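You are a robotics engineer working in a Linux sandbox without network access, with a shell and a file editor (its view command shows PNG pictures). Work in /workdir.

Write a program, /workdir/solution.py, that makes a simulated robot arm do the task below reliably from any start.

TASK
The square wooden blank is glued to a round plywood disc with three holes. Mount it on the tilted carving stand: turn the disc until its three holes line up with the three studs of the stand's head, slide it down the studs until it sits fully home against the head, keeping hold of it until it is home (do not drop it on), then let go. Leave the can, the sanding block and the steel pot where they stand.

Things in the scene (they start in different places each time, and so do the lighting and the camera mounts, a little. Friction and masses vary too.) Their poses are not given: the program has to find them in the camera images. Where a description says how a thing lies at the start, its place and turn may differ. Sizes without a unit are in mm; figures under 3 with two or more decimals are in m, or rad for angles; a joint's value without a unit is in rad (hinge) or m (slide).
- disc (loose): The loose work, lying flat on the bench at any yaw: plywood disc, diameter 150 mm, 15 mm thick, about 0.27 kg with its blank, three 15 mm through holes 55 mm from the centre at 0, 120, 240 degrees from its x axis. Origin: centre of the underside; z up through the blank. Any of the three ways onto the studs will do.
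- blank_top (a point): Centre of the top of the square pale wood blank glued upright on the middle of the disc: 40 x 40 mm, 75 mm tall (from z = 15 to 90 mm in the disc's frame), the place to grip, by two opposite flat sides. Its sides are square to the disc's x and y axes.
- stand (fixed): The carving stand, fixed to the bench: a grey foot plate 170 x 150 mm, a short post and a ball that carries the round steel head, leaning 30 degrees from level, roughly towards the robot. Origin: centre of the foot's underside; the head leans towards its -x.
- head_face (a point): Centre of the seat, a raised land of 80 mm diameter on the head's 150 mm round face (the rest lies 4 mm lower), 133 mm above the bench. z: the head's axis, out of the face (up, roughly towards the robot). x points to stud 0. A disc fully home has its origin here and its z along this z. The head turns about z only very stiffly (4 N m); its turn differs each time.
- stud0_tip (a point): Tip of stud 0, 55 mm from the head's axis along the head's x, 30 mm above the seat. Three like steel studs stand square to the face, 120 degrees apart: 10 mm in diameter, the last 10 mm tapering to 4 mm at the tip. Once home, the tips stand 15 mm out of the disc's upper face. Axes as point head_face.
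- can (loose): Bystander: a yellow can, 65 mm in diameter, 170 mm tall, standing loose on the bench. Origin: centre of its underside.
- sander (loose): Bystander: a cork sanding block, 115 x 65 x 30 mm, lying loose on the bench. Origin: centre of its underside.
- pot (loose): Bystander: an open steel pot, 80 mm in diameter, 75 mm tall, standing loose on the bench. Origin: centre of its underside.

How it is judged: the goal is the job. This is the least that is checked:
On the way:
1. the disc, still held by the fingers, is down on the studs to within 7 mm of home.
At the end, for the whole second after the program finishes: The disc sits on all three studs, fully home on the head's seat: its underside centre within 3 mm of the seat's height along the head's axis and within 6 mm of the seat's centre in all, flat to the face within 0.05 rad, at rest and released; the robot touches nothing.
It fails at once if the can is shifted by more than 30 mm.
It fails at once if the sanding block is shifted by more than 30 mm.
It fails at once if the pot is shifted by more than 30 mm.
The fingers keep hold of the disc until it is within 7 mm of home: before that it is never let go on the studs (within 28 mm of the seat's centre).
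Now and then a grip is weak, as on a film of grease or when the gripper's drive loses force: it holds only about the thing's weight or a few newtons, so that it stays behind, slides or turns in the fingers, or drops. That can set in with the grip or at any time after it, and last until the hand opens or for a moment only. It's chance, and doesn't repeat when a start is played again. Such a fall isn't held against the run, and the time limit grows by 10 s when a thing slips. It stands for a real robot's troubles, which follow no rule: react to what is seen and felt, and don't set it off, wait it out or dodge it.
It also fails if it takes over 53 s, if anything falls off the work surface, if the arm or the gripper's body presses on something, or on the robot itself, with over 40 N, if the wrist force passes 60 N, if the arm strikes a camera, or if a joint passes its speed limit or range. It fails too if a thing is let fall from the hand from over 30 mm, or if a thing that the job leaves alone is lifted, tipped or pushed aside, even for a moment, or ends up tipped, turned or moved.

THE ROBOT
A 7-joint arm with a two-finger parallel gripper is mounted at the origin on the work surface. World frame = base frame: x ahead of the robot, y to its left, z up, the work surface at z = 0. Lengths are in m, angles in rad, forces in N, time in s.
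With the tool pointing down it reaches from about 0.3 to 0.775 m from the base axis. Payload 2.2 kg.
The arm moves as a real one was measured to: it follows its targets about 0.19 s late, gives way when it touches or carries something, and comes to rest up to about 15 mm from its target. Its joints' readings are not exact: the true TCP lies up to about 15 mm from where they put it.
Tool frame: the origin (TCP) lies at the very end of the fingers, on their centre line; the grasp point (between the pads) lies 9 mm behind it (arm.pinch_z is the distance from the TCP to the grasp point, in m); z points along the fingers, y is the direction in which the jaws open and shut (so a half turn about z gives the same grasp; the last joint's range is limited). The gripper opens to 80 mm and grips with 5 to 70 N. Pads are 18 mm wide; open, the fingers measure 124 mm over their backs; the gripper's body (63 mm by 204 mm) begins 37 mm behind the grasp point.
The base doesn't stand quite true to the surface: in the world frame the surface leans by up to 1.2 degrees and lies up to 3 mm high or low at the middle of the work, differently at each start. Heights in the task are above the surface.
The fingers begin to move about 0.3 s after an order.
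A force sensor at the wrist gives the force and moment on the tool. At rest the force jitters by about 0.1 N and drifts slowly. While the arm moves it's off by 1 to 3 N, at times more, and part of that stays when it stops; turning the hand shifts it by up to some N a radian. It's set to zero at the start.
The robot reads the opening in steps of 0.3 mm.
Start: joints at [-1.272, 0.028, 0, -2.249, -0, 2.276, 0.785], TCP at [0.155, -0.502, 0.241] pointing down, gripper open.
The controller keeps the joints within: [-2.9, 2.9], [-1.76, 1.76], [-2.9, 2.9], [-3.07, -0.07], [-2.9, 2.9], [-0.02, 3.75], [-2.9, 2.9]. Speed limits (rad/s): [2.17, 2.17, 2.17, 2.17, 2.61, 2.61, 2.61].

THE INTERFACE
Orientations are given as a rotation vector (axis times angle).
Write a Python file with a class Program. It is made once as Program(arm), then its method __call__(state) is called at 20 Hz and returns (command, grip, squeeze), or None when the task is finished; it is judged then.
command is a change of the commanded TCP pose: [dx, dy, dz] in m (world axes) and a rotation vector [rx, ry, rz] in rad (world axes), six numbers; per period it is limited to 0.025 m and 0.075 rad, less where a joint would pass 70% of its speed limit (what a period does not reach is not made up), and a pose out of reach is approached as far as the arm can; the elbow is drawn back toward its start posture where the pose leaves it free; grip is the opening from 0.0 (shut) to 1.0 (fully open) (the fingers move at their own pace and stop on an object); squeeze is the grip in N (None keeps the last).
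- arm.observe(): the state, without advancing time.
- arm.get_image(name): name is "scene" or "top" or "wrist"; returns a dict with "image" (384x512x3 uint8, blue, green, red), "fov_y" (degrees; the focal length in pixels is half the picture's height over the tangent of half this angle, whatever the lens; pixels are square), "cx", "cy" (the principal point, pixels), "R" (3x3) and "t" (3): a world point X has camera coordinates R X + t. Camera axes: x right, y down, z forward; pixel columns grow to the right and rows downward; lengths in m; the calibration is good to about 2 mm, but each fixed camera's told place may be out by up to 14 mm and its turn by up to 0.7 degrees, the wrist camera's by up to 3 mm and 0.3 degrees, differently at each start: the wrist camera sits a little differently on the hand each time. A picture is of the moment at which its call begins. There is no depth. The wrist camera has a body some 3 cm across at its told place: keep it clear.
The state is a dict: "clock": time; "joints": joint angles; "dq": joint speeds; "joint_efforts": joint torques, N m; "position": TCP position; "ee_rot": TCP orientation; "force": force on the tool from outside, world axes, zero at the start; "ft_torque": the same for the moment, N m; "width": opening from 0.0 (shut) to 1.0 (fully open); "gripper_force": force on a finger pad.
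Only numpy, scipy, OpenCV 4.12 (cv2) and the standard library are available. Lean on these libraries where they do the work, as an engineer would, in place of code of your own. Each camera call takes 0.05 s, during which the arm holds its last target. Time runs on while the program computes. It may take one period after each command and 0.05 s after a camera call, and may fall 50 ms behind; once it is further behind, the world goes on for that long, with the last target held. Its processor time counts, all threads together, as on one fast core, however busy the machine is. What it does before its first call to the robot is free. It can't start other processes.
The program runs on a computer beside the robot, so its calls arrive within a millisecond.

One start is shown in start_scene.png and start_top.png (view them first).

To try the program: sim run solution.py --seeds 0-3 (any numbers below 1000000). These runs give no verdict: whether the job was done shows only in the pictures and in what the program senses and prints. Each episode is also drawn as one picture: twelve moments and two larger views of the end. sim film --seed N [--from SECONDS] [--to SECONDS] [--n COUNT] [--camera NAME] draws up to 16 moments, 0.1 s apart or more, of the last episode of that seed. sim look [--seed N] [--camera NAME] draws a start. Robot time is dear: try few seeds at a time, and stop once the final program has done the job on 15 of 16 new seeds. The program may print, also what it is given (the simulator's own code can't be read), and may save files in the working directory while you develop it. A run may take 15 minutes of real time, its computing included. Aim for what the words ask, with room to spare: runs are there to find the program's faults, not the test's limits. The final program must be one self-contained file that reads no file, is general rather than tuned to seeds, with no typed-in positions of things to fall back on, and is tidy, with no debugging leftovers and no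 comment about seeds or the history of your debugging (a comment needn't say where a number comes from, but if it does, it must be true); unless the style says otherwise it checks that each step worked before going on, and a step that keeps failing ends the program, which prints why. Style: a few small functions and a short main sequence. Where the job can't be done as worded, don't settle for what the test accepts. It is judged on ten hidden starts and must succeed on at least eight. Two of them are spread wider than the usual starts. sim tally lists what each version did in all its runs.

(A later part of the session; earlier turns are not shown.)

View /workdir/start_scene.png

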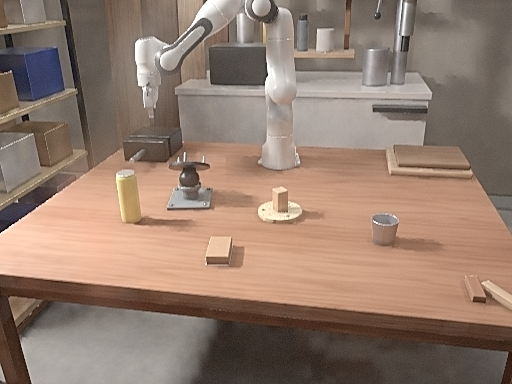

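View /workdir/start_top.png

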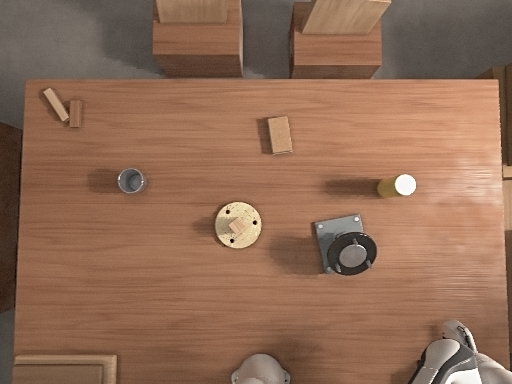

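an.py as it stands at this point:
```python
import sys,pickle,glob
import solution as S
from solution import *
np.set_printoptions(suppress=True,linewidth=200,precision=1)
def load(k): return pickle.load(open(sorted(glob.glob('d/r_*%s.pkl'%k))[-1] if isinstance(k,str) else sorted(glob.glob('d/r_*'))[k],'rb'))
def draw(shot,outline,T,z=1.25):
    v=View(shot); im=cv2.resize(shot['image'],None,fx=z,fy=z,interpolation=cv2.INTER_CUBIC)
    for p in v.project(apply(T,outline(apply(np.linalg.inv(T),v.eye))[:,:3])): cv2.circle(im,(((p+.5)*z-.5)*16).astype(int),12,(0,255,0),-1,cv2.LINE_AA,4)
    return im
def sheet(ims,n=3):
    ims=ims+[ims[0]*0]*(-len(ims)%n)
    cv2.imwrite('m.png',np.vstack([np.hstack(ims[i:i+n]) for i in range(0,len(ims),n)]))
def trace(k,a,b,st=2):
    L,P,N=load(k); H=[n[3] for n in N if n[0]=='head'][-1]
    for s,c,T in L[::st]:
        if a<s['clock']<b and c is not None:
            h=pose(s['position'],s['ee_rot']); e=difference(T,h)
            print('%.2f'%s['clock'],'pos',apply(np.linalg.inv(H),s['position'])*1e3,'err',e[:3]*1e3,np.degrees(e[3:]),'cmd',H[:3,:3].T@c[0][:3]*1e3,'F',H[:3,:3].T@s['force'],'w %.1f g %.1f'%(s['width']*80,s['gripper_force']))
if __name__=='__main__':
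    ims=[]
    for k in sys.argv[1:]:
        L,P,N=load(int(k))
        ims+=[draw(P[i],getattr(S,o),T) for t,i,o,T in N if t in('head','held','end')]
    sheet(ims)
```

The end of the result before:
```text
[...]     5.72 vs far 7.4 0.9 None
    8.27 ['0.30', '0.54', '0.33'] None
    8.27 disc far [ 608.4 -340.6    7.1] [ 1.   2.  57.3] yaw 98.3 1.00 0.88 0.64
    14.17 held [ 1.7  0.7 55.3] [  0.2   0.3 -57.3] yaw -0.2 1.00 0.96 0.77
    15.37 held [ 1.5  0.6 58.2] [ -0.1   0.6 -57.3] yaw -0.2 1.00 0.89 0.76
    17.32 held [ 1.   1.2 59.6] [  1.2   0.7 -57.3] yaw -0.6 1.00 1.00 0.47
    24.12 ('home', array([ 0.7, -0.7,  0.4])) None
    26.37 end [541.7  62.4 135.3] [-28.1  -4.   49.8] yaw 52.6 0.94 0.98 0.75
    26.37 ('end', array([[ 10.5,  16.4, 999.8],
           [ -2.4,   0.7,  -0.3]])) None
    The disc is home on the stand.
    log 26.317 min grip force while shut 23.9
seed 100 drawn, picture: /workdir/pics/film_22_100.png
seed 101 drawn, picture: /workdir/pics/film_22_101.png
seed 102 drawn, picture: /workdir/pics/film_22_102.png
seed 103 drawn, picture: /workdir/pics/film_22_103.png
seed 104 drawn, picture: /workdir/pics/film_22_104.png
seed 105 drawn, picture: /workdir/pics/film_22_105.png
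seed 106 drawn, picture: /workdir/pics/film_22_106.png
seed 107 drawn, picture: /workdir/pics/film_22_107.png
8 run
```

```bash
cd /workdir; python3 -c "
from an import *
for k in ('28.075','26.317'):
    L,P,N=load(k); print([(round(s['clock'],2),round(s['gripper_force'],1),round(s['width']*80,1)) for s,c,T in L if c and c[1]==0 and (s['gripper_force']<59)])
trace('28.075',21,27,2)
L,P,N=load('28.075'); H=N[0][3]; ims=[draw(P[i],getattr(S,o),T) for t,i,o,T in [N[0]]+N[-2:]]
L,P,N=load('28.392'); ims+=[draw(P[i],getattr(S,o),T) for t,i,o,T in [N[3],N[4],N[5],N[-4],N[-3],N[-2]]]
sheet(ims)
"
```

View /workdir/m.png

View /workdir/pics/film_22_106.png

```text
[(13.78, 0.0, 80.0), (13.88, 0.0, 80.0), (13.93, 0.0, 80.0), (13.97, 0.0, 80.0), (14.03, 0.0, 80.0), (14.07, 0.0, 80.0), (14.12, 0.0, 80.0), (14.18, 0.0, 77.9), (14.22, 0.0, 73.9), (14.28, 0.0, 69.1), (14.32, 0.0, 64.4), (14.38, 0.0, 59.3), (14.43, 0.0, 54.6), (14.47, 0.0, 49.5), (14.53, 0.0, 44.5), (14.57, 7.2, 39.7), (14.82, 35.2, 39.5), (14.88, 34.2, 39.5), (14.93, 34.0, 39.5), (14.97, 34.0, 39.5), (15.03, 34.0, 39.5), (15.07, 34.0, 39.5), (15.12, 34.0, 39.5), (15.22, 34.0, 39.5), (15.28, 34.0, 39.5), (15.32, 34.0, 39.5), (15.38, 34.0, 39.5), (15.43, 34.0, 39.5), (15.47, 34.0, 39.5), (15.53, 34.0, 39.5), (15.62, 34.0, 39.5), (15.68, 34.0, 39.5), (15.72, 34.0, 39.5), (15.78, 34.0, 39.5), (15.82, 34.0, 39.5), (15.88, 34.0, 39.5), (15.93, 34.0, 39.5), (15.97, 34.0, 39.5), (16.07, 34.0, 39.5), (16.12, 34.0, 39.5), (16.18, 34.0, 39.5), (16.23, 34.0, 39.5), (16.27, 34.0, 39.5), (16.32, 34.0, 39.5), (16.38, 34.0, 39.5), (16.48, 34.0, 39.5), (16.52, 34.0, 39.5), (16.57, 34.0, 39.5), (16.62, 34.0, 39.5), (16.68, 34.0, 39.5), (16.73, 34.0, 39.5), (16.77, 34.0, 39.5), (16.82, 34.0, 39.5), (16.88, 34.0, 39.5), (16.93, 34.0, 39.5), (16.98, 34.0, 39.5), (17.02, 34.0, 39.5), (17.07, 34.0, 39.5), (17.12, 34.0, 39.5), (17.23, 34.0, 39.5), (17.27, 34.0, 39.5), (17.32, 34.0, 39.5), (17.38, 34.0, 39.5), (17.43, 34.0, 39.5), (17.48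, 34.0, 39.5), (17.52, 34.0, 39.5), (17.62, 34.0, 39.5), (17.68, 34.0, 39.5), (17.73, 34.0, 39.5), (17.77, 34.0, 39.5), (17.82, 34.0, 39.5), (17.88, 34.0, 39.5), (17.93, 34.0, 39.5), (18.02, 34.0, 39.5), (18.07, 34.0, 39.5), (18.12, 34.0, 39.5), (18.18, 34.0, 39.5), (18.23, 34.0, 39.5), (18.27, 34.0, 39.5), (18.32, 34.0, 39.5), (18.43, 34.0, 39.5), (18.48, 34.0, 39.5), (18.52, 34.0, 39.5), (18.57, 34.0, 39.5), (18.62, 34.0, 39.5), (18.68, 34.0, 39.5), (18.73, 34.0, 39.5), (18.82, 34.0, 39.5), (18.88, 34.0, 39.5), (18.93, 34.0, 39.5), (18.98, 34.0, 39.5), (19.02, 34.0, 39.5), (19.07, 34.0, 39.5), (19.12, 34.0, 39.5), (19.23, 34.0, 39.5), (19.27, 34.0, 39.5), (19.32, 34.0, 39.5), (19.43, 34.0, 39.5), (19.48, 34.0, 39.5), (19.52, 34.0, 39.5), (19.57, 34.0, 39.5), (19.62, 34.0, 39.5), (19.68, 34.0, 39.5), (19.73, 34.0, 39.5), (19.77, 34.0, 39.5), (19.82, 34.0, 39.5), (19.88, 34.0, 39.5), (19.93, 34.0, 39.5), (19.98, 34.0, 39.5), (20.02, 34.0, 39.5), (20.07, 34.0, 39.5), (20.12, 34.0, 39.5), (20.18, 34.0, 39.5), (20.23, 34.0, 39.5), (20.27, 34.0, 39.5), (20.32, 34.0, 39.5), (20.38, 34.0, 39.5), (20.43, 34.0, 39.5), (20.48, 34.0, 39.5), (20.52, 34.0, 39.5), (20.57, 34.0, 39.5), (20.73, 34.0, 39.5), (20.77, 34.0, 39.5), (20.82, 34.0, 39.5), (20.88, 34.0, 39.5), (20.93, 34.0, 39.5), (20.98, 34.0, 39.5), (21.02, 34.0, 39.5), (21.07, 34.0, 39.5), (21.12, 34.0, 39.5), (21.18, 34.0, 39.5), (21.23, 34.0, 39.5), (21.27, 34.0, 39.5), (21.32, 34.0, 39.5), (21.38, 34.0, 39.5), (21.43, 34.0, 39.5), (21.48, 34.0, 39.5), (21.52, 34.0, 39.5), (21.57, 34.0, 39.5), (21.62, 34.0, 39.5), (21.68, 34.0, 39.5), (21.73, 34.0, 39.5), (21.77, 34.0, 39.5), (21.82, 34.0, 39.5), (21.88, 34.0, 39.5), (21.93, 34.0, 39.5), (21.98, 34.0, 39.5), (22.02, 34.0, 39.5), (22.07, 34.0, 39.5), (22.12, 34.0, 39.5), (22.18, 34.0, 39.5), (22.23, 34.0, 39.5), (22.27, 34.0, 39.5), (22.32, 34.0, 39.5), (22.38, 34.0, 39.5), (22.43, 34.0, 39.5), (22.48, 34.0, 39.5), (22.52, 34.0, 39.5), (22.57, 34.0, 39.5), (22.62, 34.0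, 39.5), (22.68, 34.0, 39.5), (22.73, 34.0, 39.5), (22.77, 34.0, 39.5), (22.82, 34.0, 39.5), (22.88, 34.0, 39.5), (22.93, 34.0, 39.5), (22.98, 34.0, 39.5), (23.02, 34.0, 39.5), (23.07, 34.0, 39.5), (23.12, 34.0, 39.5), (23.18, 34.0, 39.5), (23.23, 34.0, 39.5), (23.27, 34.0, 39.5), (23.32, 34.0, 39.5), (23.38, 34.0, 39.5), (23.43, 34.0, 39.5), (23.48, 34.0, 39.5), (23.52, 34.0, 39.5), (23.57, 34.0, 39.5), (23.62, 34.0, 39.5), (23.68, 34.0, 39.5), (23.73, 34.0, 39.5), (23.77, 34.0, 39.5), (23.82, 34.0, 39.5), (23.88, 34.0, 39.5), (23.93, 34.0, 39.5), (23.98, 34.0, 39.5), (24.02, 34.0, 39.5), (24.07, 34.0, 39.5), (24.12, 34.0, 39.5), (24.18, 34.0, 39.5), (24.23, 34.0, 39.5), (24.27, 34.0, 39.5), (24.32, 34.0, 39.5), (24.38, 34.0, 39.5), (24.43, 34.0, 39.5), (24.48, 34.0, 39.5), (24.52, 34.0, 39.5), (24.57, 34.0, 39.5), (24.62, 34.0, 39.5), (24.68, 34.0, 39.5), (24.73, 34.0, 39.5), (24.77, 34.0, 39.5), (24.82, 34.0, 39.5), (24.88, 34.0, 39.5), (24.93, 34.0, 39.5), (24.98, 34.0, 39.5), (25.02, 34.0, 39.5), (25.07, 34.0, 39.5), (25.12, 34.0, 39.5), (25.18, 34.0, 39.5), (25.23, 34.0, 39.5), (25.27, 34.0, 39.5), (25.32, 34.0, 39.5), (25.38, 34.0, 39.5), (25.43, 34.0, 39.5), (25.48, 34.0, 39.5), (25.52, 34.0, 39.5), (25.57, 34.0, 39.5), (25.62, 34.0, 39.5), (25.68, 34.0, 39.5), (25.73, 34.0, 39.5), (25.77, 34.0, 39.5)]
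[(13.17, 0.0, 80.0), (13.27, 0.0, 80.0), (13.32, 0.0, 80.0), (13.37, 0.0, 80.0), (13.42, 0.0, 80.0), (13.47, 0.0, 80.0), (13.52, 0.0, 80.0), (13.57, 0.0, 77.9), (13.62, 0.0, 73.9), (13.67, 0.0, 69.1), (13.72, 0.0, 64.4), (13.77, 0.0, 59.3), (13.82, 0.0, 54.6), (13.87, 0.0, 49.5), (13.92, 0.0, 44.5), (13.97, 5.8, 39.7), (15.27, 45.0, 39.5), (15.32, 23.9, 39.7)]
21.07 pos [ -1.9   2.2 115.7] err [ 0.8  0.1 -0.1] [0.5 0.1 0.3] cmd [ 0.5  0.3 -1.4] F [-0.5 -1.9 -2.2] w 39.5 g 34.0
21.18 pos [ -2.8   1.7 114. ] err [ 1.6 -0.3  0.5] [0.3 0.  0.2] cmd [ 0.4  0.3 -1.6] F [-0.  -1.9 -2.3] w 39.5 g 34.0
21.27 pos [ -2.4   1.7 112.2] err [ 1.6 -0.1  0. ] [0.1 0.1 0.2] cmd [ 0.   0.2 -1.8] F [ 0.1 -2.  -2.2] w 39.5 g 34.0
21.38 pos [ -1.7   2.1 110. ] err [ 1.1  0.3 -0.7] [0.  0.2 0.1] cmd [-0.2  0.  -1.8] F [-0.  -1.8 -2.2] w 39.5 g 34.0
21.48 pos [ -1.2   2.4 107.2] err [ 0.6  0.5 -0.9] [-0.   0.2  0.1] cmd [-0.2  0.  -1.7] F [ 0.1 -1.9 -2.4] w 39.5 g 34.0
21.57 pos [ -1.1   2.4 104. ] err [ 0.3  0.6 -0.6] [-0.   0.1  0. ] cmd [-0.1  0.  -1.5] F [-0.4 -2.  -2.2] w 39.5 g 34.0
21.68 pos [ -1.3   2.7 100.5] err [-0.   0.2 -0.1] [-0.  0.  0.] cmd [ 0.1 -0.1 -1.3] F [ 0.  -2.1 -1.9] w 39.5 g 34.0
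21.77 pos [-1.9  3.6 97. ] err [-0.7 -0.7  0.2] [ 0.  -0.1 -0. ] cmd [ 0.2 -0.4 -0.3] F [-0.5 -1.9 -2.1] w 39.5 g 34.0
21.88 pos [-2.5  4.8 93.5] err [-1.7 -1.9  0.6] [ 0.1 -0.1 -0.1] cmd [ 0.3 -0.6 -0. ] F [-0.3 -1.8 -1.9] w 39.5 g 34.0
21.98 pos [-2.7  5.1 90.8] err [-2.1 -2.2  1. ] [ 0.1 -0.2 -0.1] cmd [ 0.1 -0.5 -0.1] F [-0.5 -2.  -2.2] w 39.5 g 34.0
22.07 pos [-2.2  4.4 89.1] err [-1.8 -1.4  1.1] [ 0.2 -0.3 -0.1] cmd [-0.1 -0.  -0.3] F [-0.5 -2.  -2.2] w 39.5 g 34.0
22.18 pos [-1.5  3.  88.5] err [-0.8 -0.   0.8] [ 0.1 -0.3 -0. ] cmd [-0.2  0.3 -0.5] F [-0.2 -2.2 -2. ] w 39.5 g 34.0
22.27 pos [-0.9  1.9 88.3] err [0.2 1.  0.2] [ 0.1 -0.2  0. ] cmd [-0.2  0.3 -0.8] F [ 0.2 -2.2 -2.1] w 39.5 g 34.0
22.38 pos [-0.9  1.7 88. ] err [ 0.8  1.2 -0.5] [ 0.  -0.1  0. ] cmd [-0.1  0.2 -0.9] F [ 0.2 -2.1 -2.1] w 39.5 g 34.0
22.48 pos [-1.3  2.3 87.2] err [ 0.8  0.5 -1. ] [-0.  0.  0.] cmd [ 0.  -0.1 -1.8] F [-0.2 -2.1 -2.1] w 39.5 g 34.0
22.57 pos [-1.8  3.2 85.9] err [ 0.6 -0.4 -1.5] [-0.   0.1 -0. ] cmd [ 0.1 -0.4 -1.9] F [-0.2 -2.3 -2.2] w 39.5 g 34.0
22.68 pos [-2.2  3.8 83.7] err [ 0.4 -1.2 -1.6] [-0.1  0.1 -0. ] cmd [ 0.2 -0.3 -1.7] F [-0.3 -2.  -2. ] w 39.5 g 34.0
22.77 pos [-2.5  3.7 80.8] err [ 0.4 -1.3 -1.1] [-0.1  0.1 -0. ] cmd [ 0.2 -0.1 -1.5] F [-0.1 -1.9 -1.8] w 39.5 g 34.0
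22.88 pos [-2.4  3.1 77.4] err [ 0.4 -0.8 -0.3] [-0. -0. -0.] cmd [ 0.1  0.1 -1.4] F [-0.2 -2.1 -1.8] w 39.5 g 34.0
22.98 pos [-2.1  2.4 73.9] err [ 0.4 -0.2  0.3] [ 0.  -0.1 -0. ] cmd [ 0.   0.1 -1.4] F [ 0.1 -2.4 -2.3] w 39.5 g 34.0
23.07 pos [-1.7  2.2 70.7] err [0.2 0.2 0.6] [ 0.  -0.2 -0. ] cmd [-0.   0.1 -1.3] F [ 0.3 -1.9 -2. ] w 39.5 g 34.0
23.18 pos [-1.5  2.3 67.6] err [-0.   0.3  0.7] [ 0.  -0.2 -0. ] cmd [-0.1  0.  -0.4] F [-0.4 -2.1 -2.2] w 39.5 g 34.0
23.27 pos [-1.4  2.5 64.9] err [-0.4  0.3  0.9] [ 0.  -0.2 -0. ] cmd [-0.   0.  -0.2] F [-0.  -2.  -2.2] w 39.5 g 34.0
23.38 pos [-1.4  2.5 62.8] err [-0.5  0.3  1.1] [ 0.1 -0.2 -0. ] cmd [-0.1  0.1 -0.3] F [-0.1 -1.6 -2. ] w 39.5 g 34.0
23.48 pos [-1.3  2.4 61.5] err [-0.4  0.4  0.9] [ 0.1 -0.2 -0. ] cmd [-0.1  0.1 -0.4] F [-0.1 -1.9 -2.1] w 39.5 g 34.0
23.57 pos [-1.3  2.4 60.7] err [-0.1  0.5  0.3] [ 0.  -0.2  0. ] cmd [-0.1  0.1 -0.6] F [ 0.2 -1.9 -2.3] w 39.5 g 34.0
23.68 pos [-1.1  2.4 60.4] err [ 0.2  0.6 -0.4] [ 0. -0.  0.] cmd [-0.2  0.1 -0.6] F [-0.1 -2.1 -0.6] w 39.5 g 34.0
23.77 pos [-0.9  2.4 60.2] err [ 0.7  0.7 -1.3] [0.  0.1 0. ] cmd [-0.1  0.  -0.8] F [ 0.1 -2.5 -0.5] w 39.5 g 34.0
23.88 pos [-0.8  2.3 59.9] err [ 1.1  0.9 -2. ] [0.  0.2 0.1] cmd [-0.2  0.  -0.9] F [ 0.1 -2.5  0.1] w 39.5 g 34.0
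23.98 pos [-0.7  2.3 59.5] err [ 1.3  1.  -2.6] [0.  0.2 0.1] cmd [-0.3 -0.  -0.2] F [-0.7 -2.7  3.4] w 39.5 g 34.0
24.07 pos [-0.7  2.3 59.5] err [ 1.7  0.9 -3.3] [0.  0.3 0.1] cmd [-0.2  0.  -0.4] F [-0.6 -2.5  2.9] w 39.5 g 34.0
24.18 pos [-0.7  2.3 59.5] err [ 2.   0.9 -3.7] [0.  0.4 0.1] cmd [-0.2 -0.  -0.4] F [-0.3 -2.7  3.4] w 39.5 g 34.0
24.27 pos [-0.7  2.4 59.4] err [ 2.1  0.8 -4. ] [0.  0.4 0.1] cmd [-0.2 -0.  -0.4] F [-0.3 -2.8  3.6] w 39.5 g 34.0
24.38 pos [-0.8  2.5 59.2] err [ 2.   0.7 -4. ] [0.  0.4 0.1] cmd [-0.1 -0.1 -0.4] F [-0.1 -2.6  3.5] w 39.5 g 34.0
24.48 pos [-0.9  2.8 58.7] err [ 1.8  0.5 -3.9] [0.  0.5 0.1] cmd [-0.1 -0.1 -0.4] F [-0.  -2.7  3.5] w 39.5 g 34.0
24.57 pos [-1.1  3.  58.1] err [ 1.5  0.2 -3.7] [-0.   0.5  0.1] cmd [-0.  -0.2 -0.4] F [ 0.2 -2.6  3.6] w 39.5 g 34.0
24.68 pos [-1.2  3.3 57.4] err [ 1.3 -0.  -3.5] [-0.   0.5  0.1] cmd [-0.  -0.2 -0.4] F [ 0.1 -2.1  3.6] w 39.5 g 34.0
24.77 pos [-1.3  3.4 56.7] err [ 1.1 -0.2 -3.3] [-0.   0.5  0. ] cmd [-0.  -0.2 -0.4] F [-0.1 -2.   3.4] w 39.5 g 34.0
24.88 pos [-1.3  3.6 55.9] err [ 0.9 -0.3 -3.2] [-0.   0.5  0. ] cmd [-0.1 -0.1 -0.4] F [-0.2 -1.6  3.6] w 39.5 g 34.0
24.98 pos [-1.4  3.6 55.2] err [ 0.9 -0.4 -3.1] [-0.   0.5  0. ] cmd [-0.  -0.1 -0.4] F [ 0.  -1.5  3.8] w 39.5 g 34.0
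25.07 pos [-1.4  3.6 54.4] err [ 0.8 -0.4 -3.1] [-0.1  0.5  0. ] cmd [-0.  -0.1 -0.4] F [ 0.1 -1.3  3.6] w 39.5 g 34.0
25.18 pos [-1.4  3.6 53.7] err [ 0.9 -0.4 -3.1] [-0.1  0.5  0. ] cmd [-0.  -0.1 -0.4] F [ 0.1 -1.1  3.8] w 39.5 g 34.0
25.27 pos [-1.4  3.6 53. ] err [ 0.9 -0.4 -3.1] [-0.1  0.6 -0. ] cmd [-0.  -0.1 -0.4] F [ 0.3 -1.3  3.5] w 39.5 g 34.0
25.38 pos [-1.3  3.6 52.3] err [ 0.9 -0.3 -3.1] [-0.1  0.6 -0. ] cmd [-0.  -0.1 -0.4] F [ 0.3 -1.3  3.5] w 39.5 g 34.0
25.48 pos [-1.3  3.5 51.6] err [ 0.7 -0.2 -2.6] [-0.1  0.5 -0. ] cmd [-0.  -0.1  0. ] F [ 0.5 -1.4  3.5] w 39.5 g 34.0
25.57 pos [-1.3  3.5 51.2] err [ 0.3 -0.1 -1.5] [-0.1  0.4  0. ] cmd [-0.   0.   0.3] F [-0.3 -1.5  2.6] w 39.5 g 34.0
25.68 pos [-1.2  3.4 51.2] err [ 0.1  0.1 -0.6] [-0.   0.4  0. ] cmd [-0.   0.1  0.3] F [-0.6 -1.5  2.8] w 39.5 g 34.0
25.77 pos [-1.2  3.3 51.2] err [-0.   0.2 -0.1] [-0.   0.3  0. ] cmd [-0.   0.1  0.4] F [-0.3 -1.1  3.1] w 39.5 g 34.0
25.93 pos [-1.2  3.3 51.2] err [0. 0. 0.] [-0.  0.  0.] cmd [0. 0. 0.] F [ 0.  -1.   3.3] w 39.5 g 34.0
26.02 pos [-1.2  3.3 51.2] err [0. 0. 0.] [-0.  0.  0.] cmd [0. 0. 0.] F [-0.1 -0.9  3.1] w 39.5 g 34.0
26.12 pos [-1.2  3.2 51.2] err [0.  0.  0.1] [-0.  0.  0.] cmd [0. 0. 0.] F [ 0.2 -1.1  3.1] w 39.5 g 34.0
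26.23 pos [-1.3  3.2 51.1] err [0.  0.  0.1] [-0.  0.  0.] cmd [0. 0. 0.] F [ 0.4 -1.5  0.2] w 41.7 g 0.4
26.32 pos [-1.3  3.4 51.1] err [-0.  -0.1  0.1] [-0.  0. -0.] cmd [0. 0. 0.] F [ 0.6 -1.2  0. ] w 50.3 g 0.0
26.43 pos [-1.2  3.9 51.1] err [-0.5 -0.3 -0.1] [-0.   0.1 -0.1] cmd [0. 0. 0.] F [ 0.6 -0.8  0.3] w 60.1 g 0.0
26.52 pos [-1.2  4.3 51. ] err [-0.8 -0.5 -0.3] [-0.   0.1 -0.1] cmd [0. 0. 0.] F [ 0.7 -1.   0.2] w 70.1 g 0.0
26.62 pos [-1.2  4.4 51. ] err [-0.9 -0.6 -0.3] [-0.   0.1 -0.1] cmd [0. 0. 0.] F [ 0.8 -1.1  0.1] w 78.2 g 0.0
26.73 pos [-1.2  4.4 51. ] err [-0.9 -0.6 -0.3] [-0.   0.1 -0.1] cmd [0. 0. 0.] F [ 0.8 -1.   0.1] w 79.7 g 0.0
26.82 pos [-1.2  4.4 51. ] err [-0.9 -0.6 -0.3] [-0.   0.1 -0.1] cmd [0. 0. 0.] F [ 0.5 -0.9  0.2] w 80.0 g 0.0
26.93 pos [-1.2  4.4 51. ] err [-0. -0.  0.] [-0.  0.  0.] cmd [ 0.1 -0.1  0.9] F [ 0.4 -1.2  0.3] w 80.0 g 0.0
```

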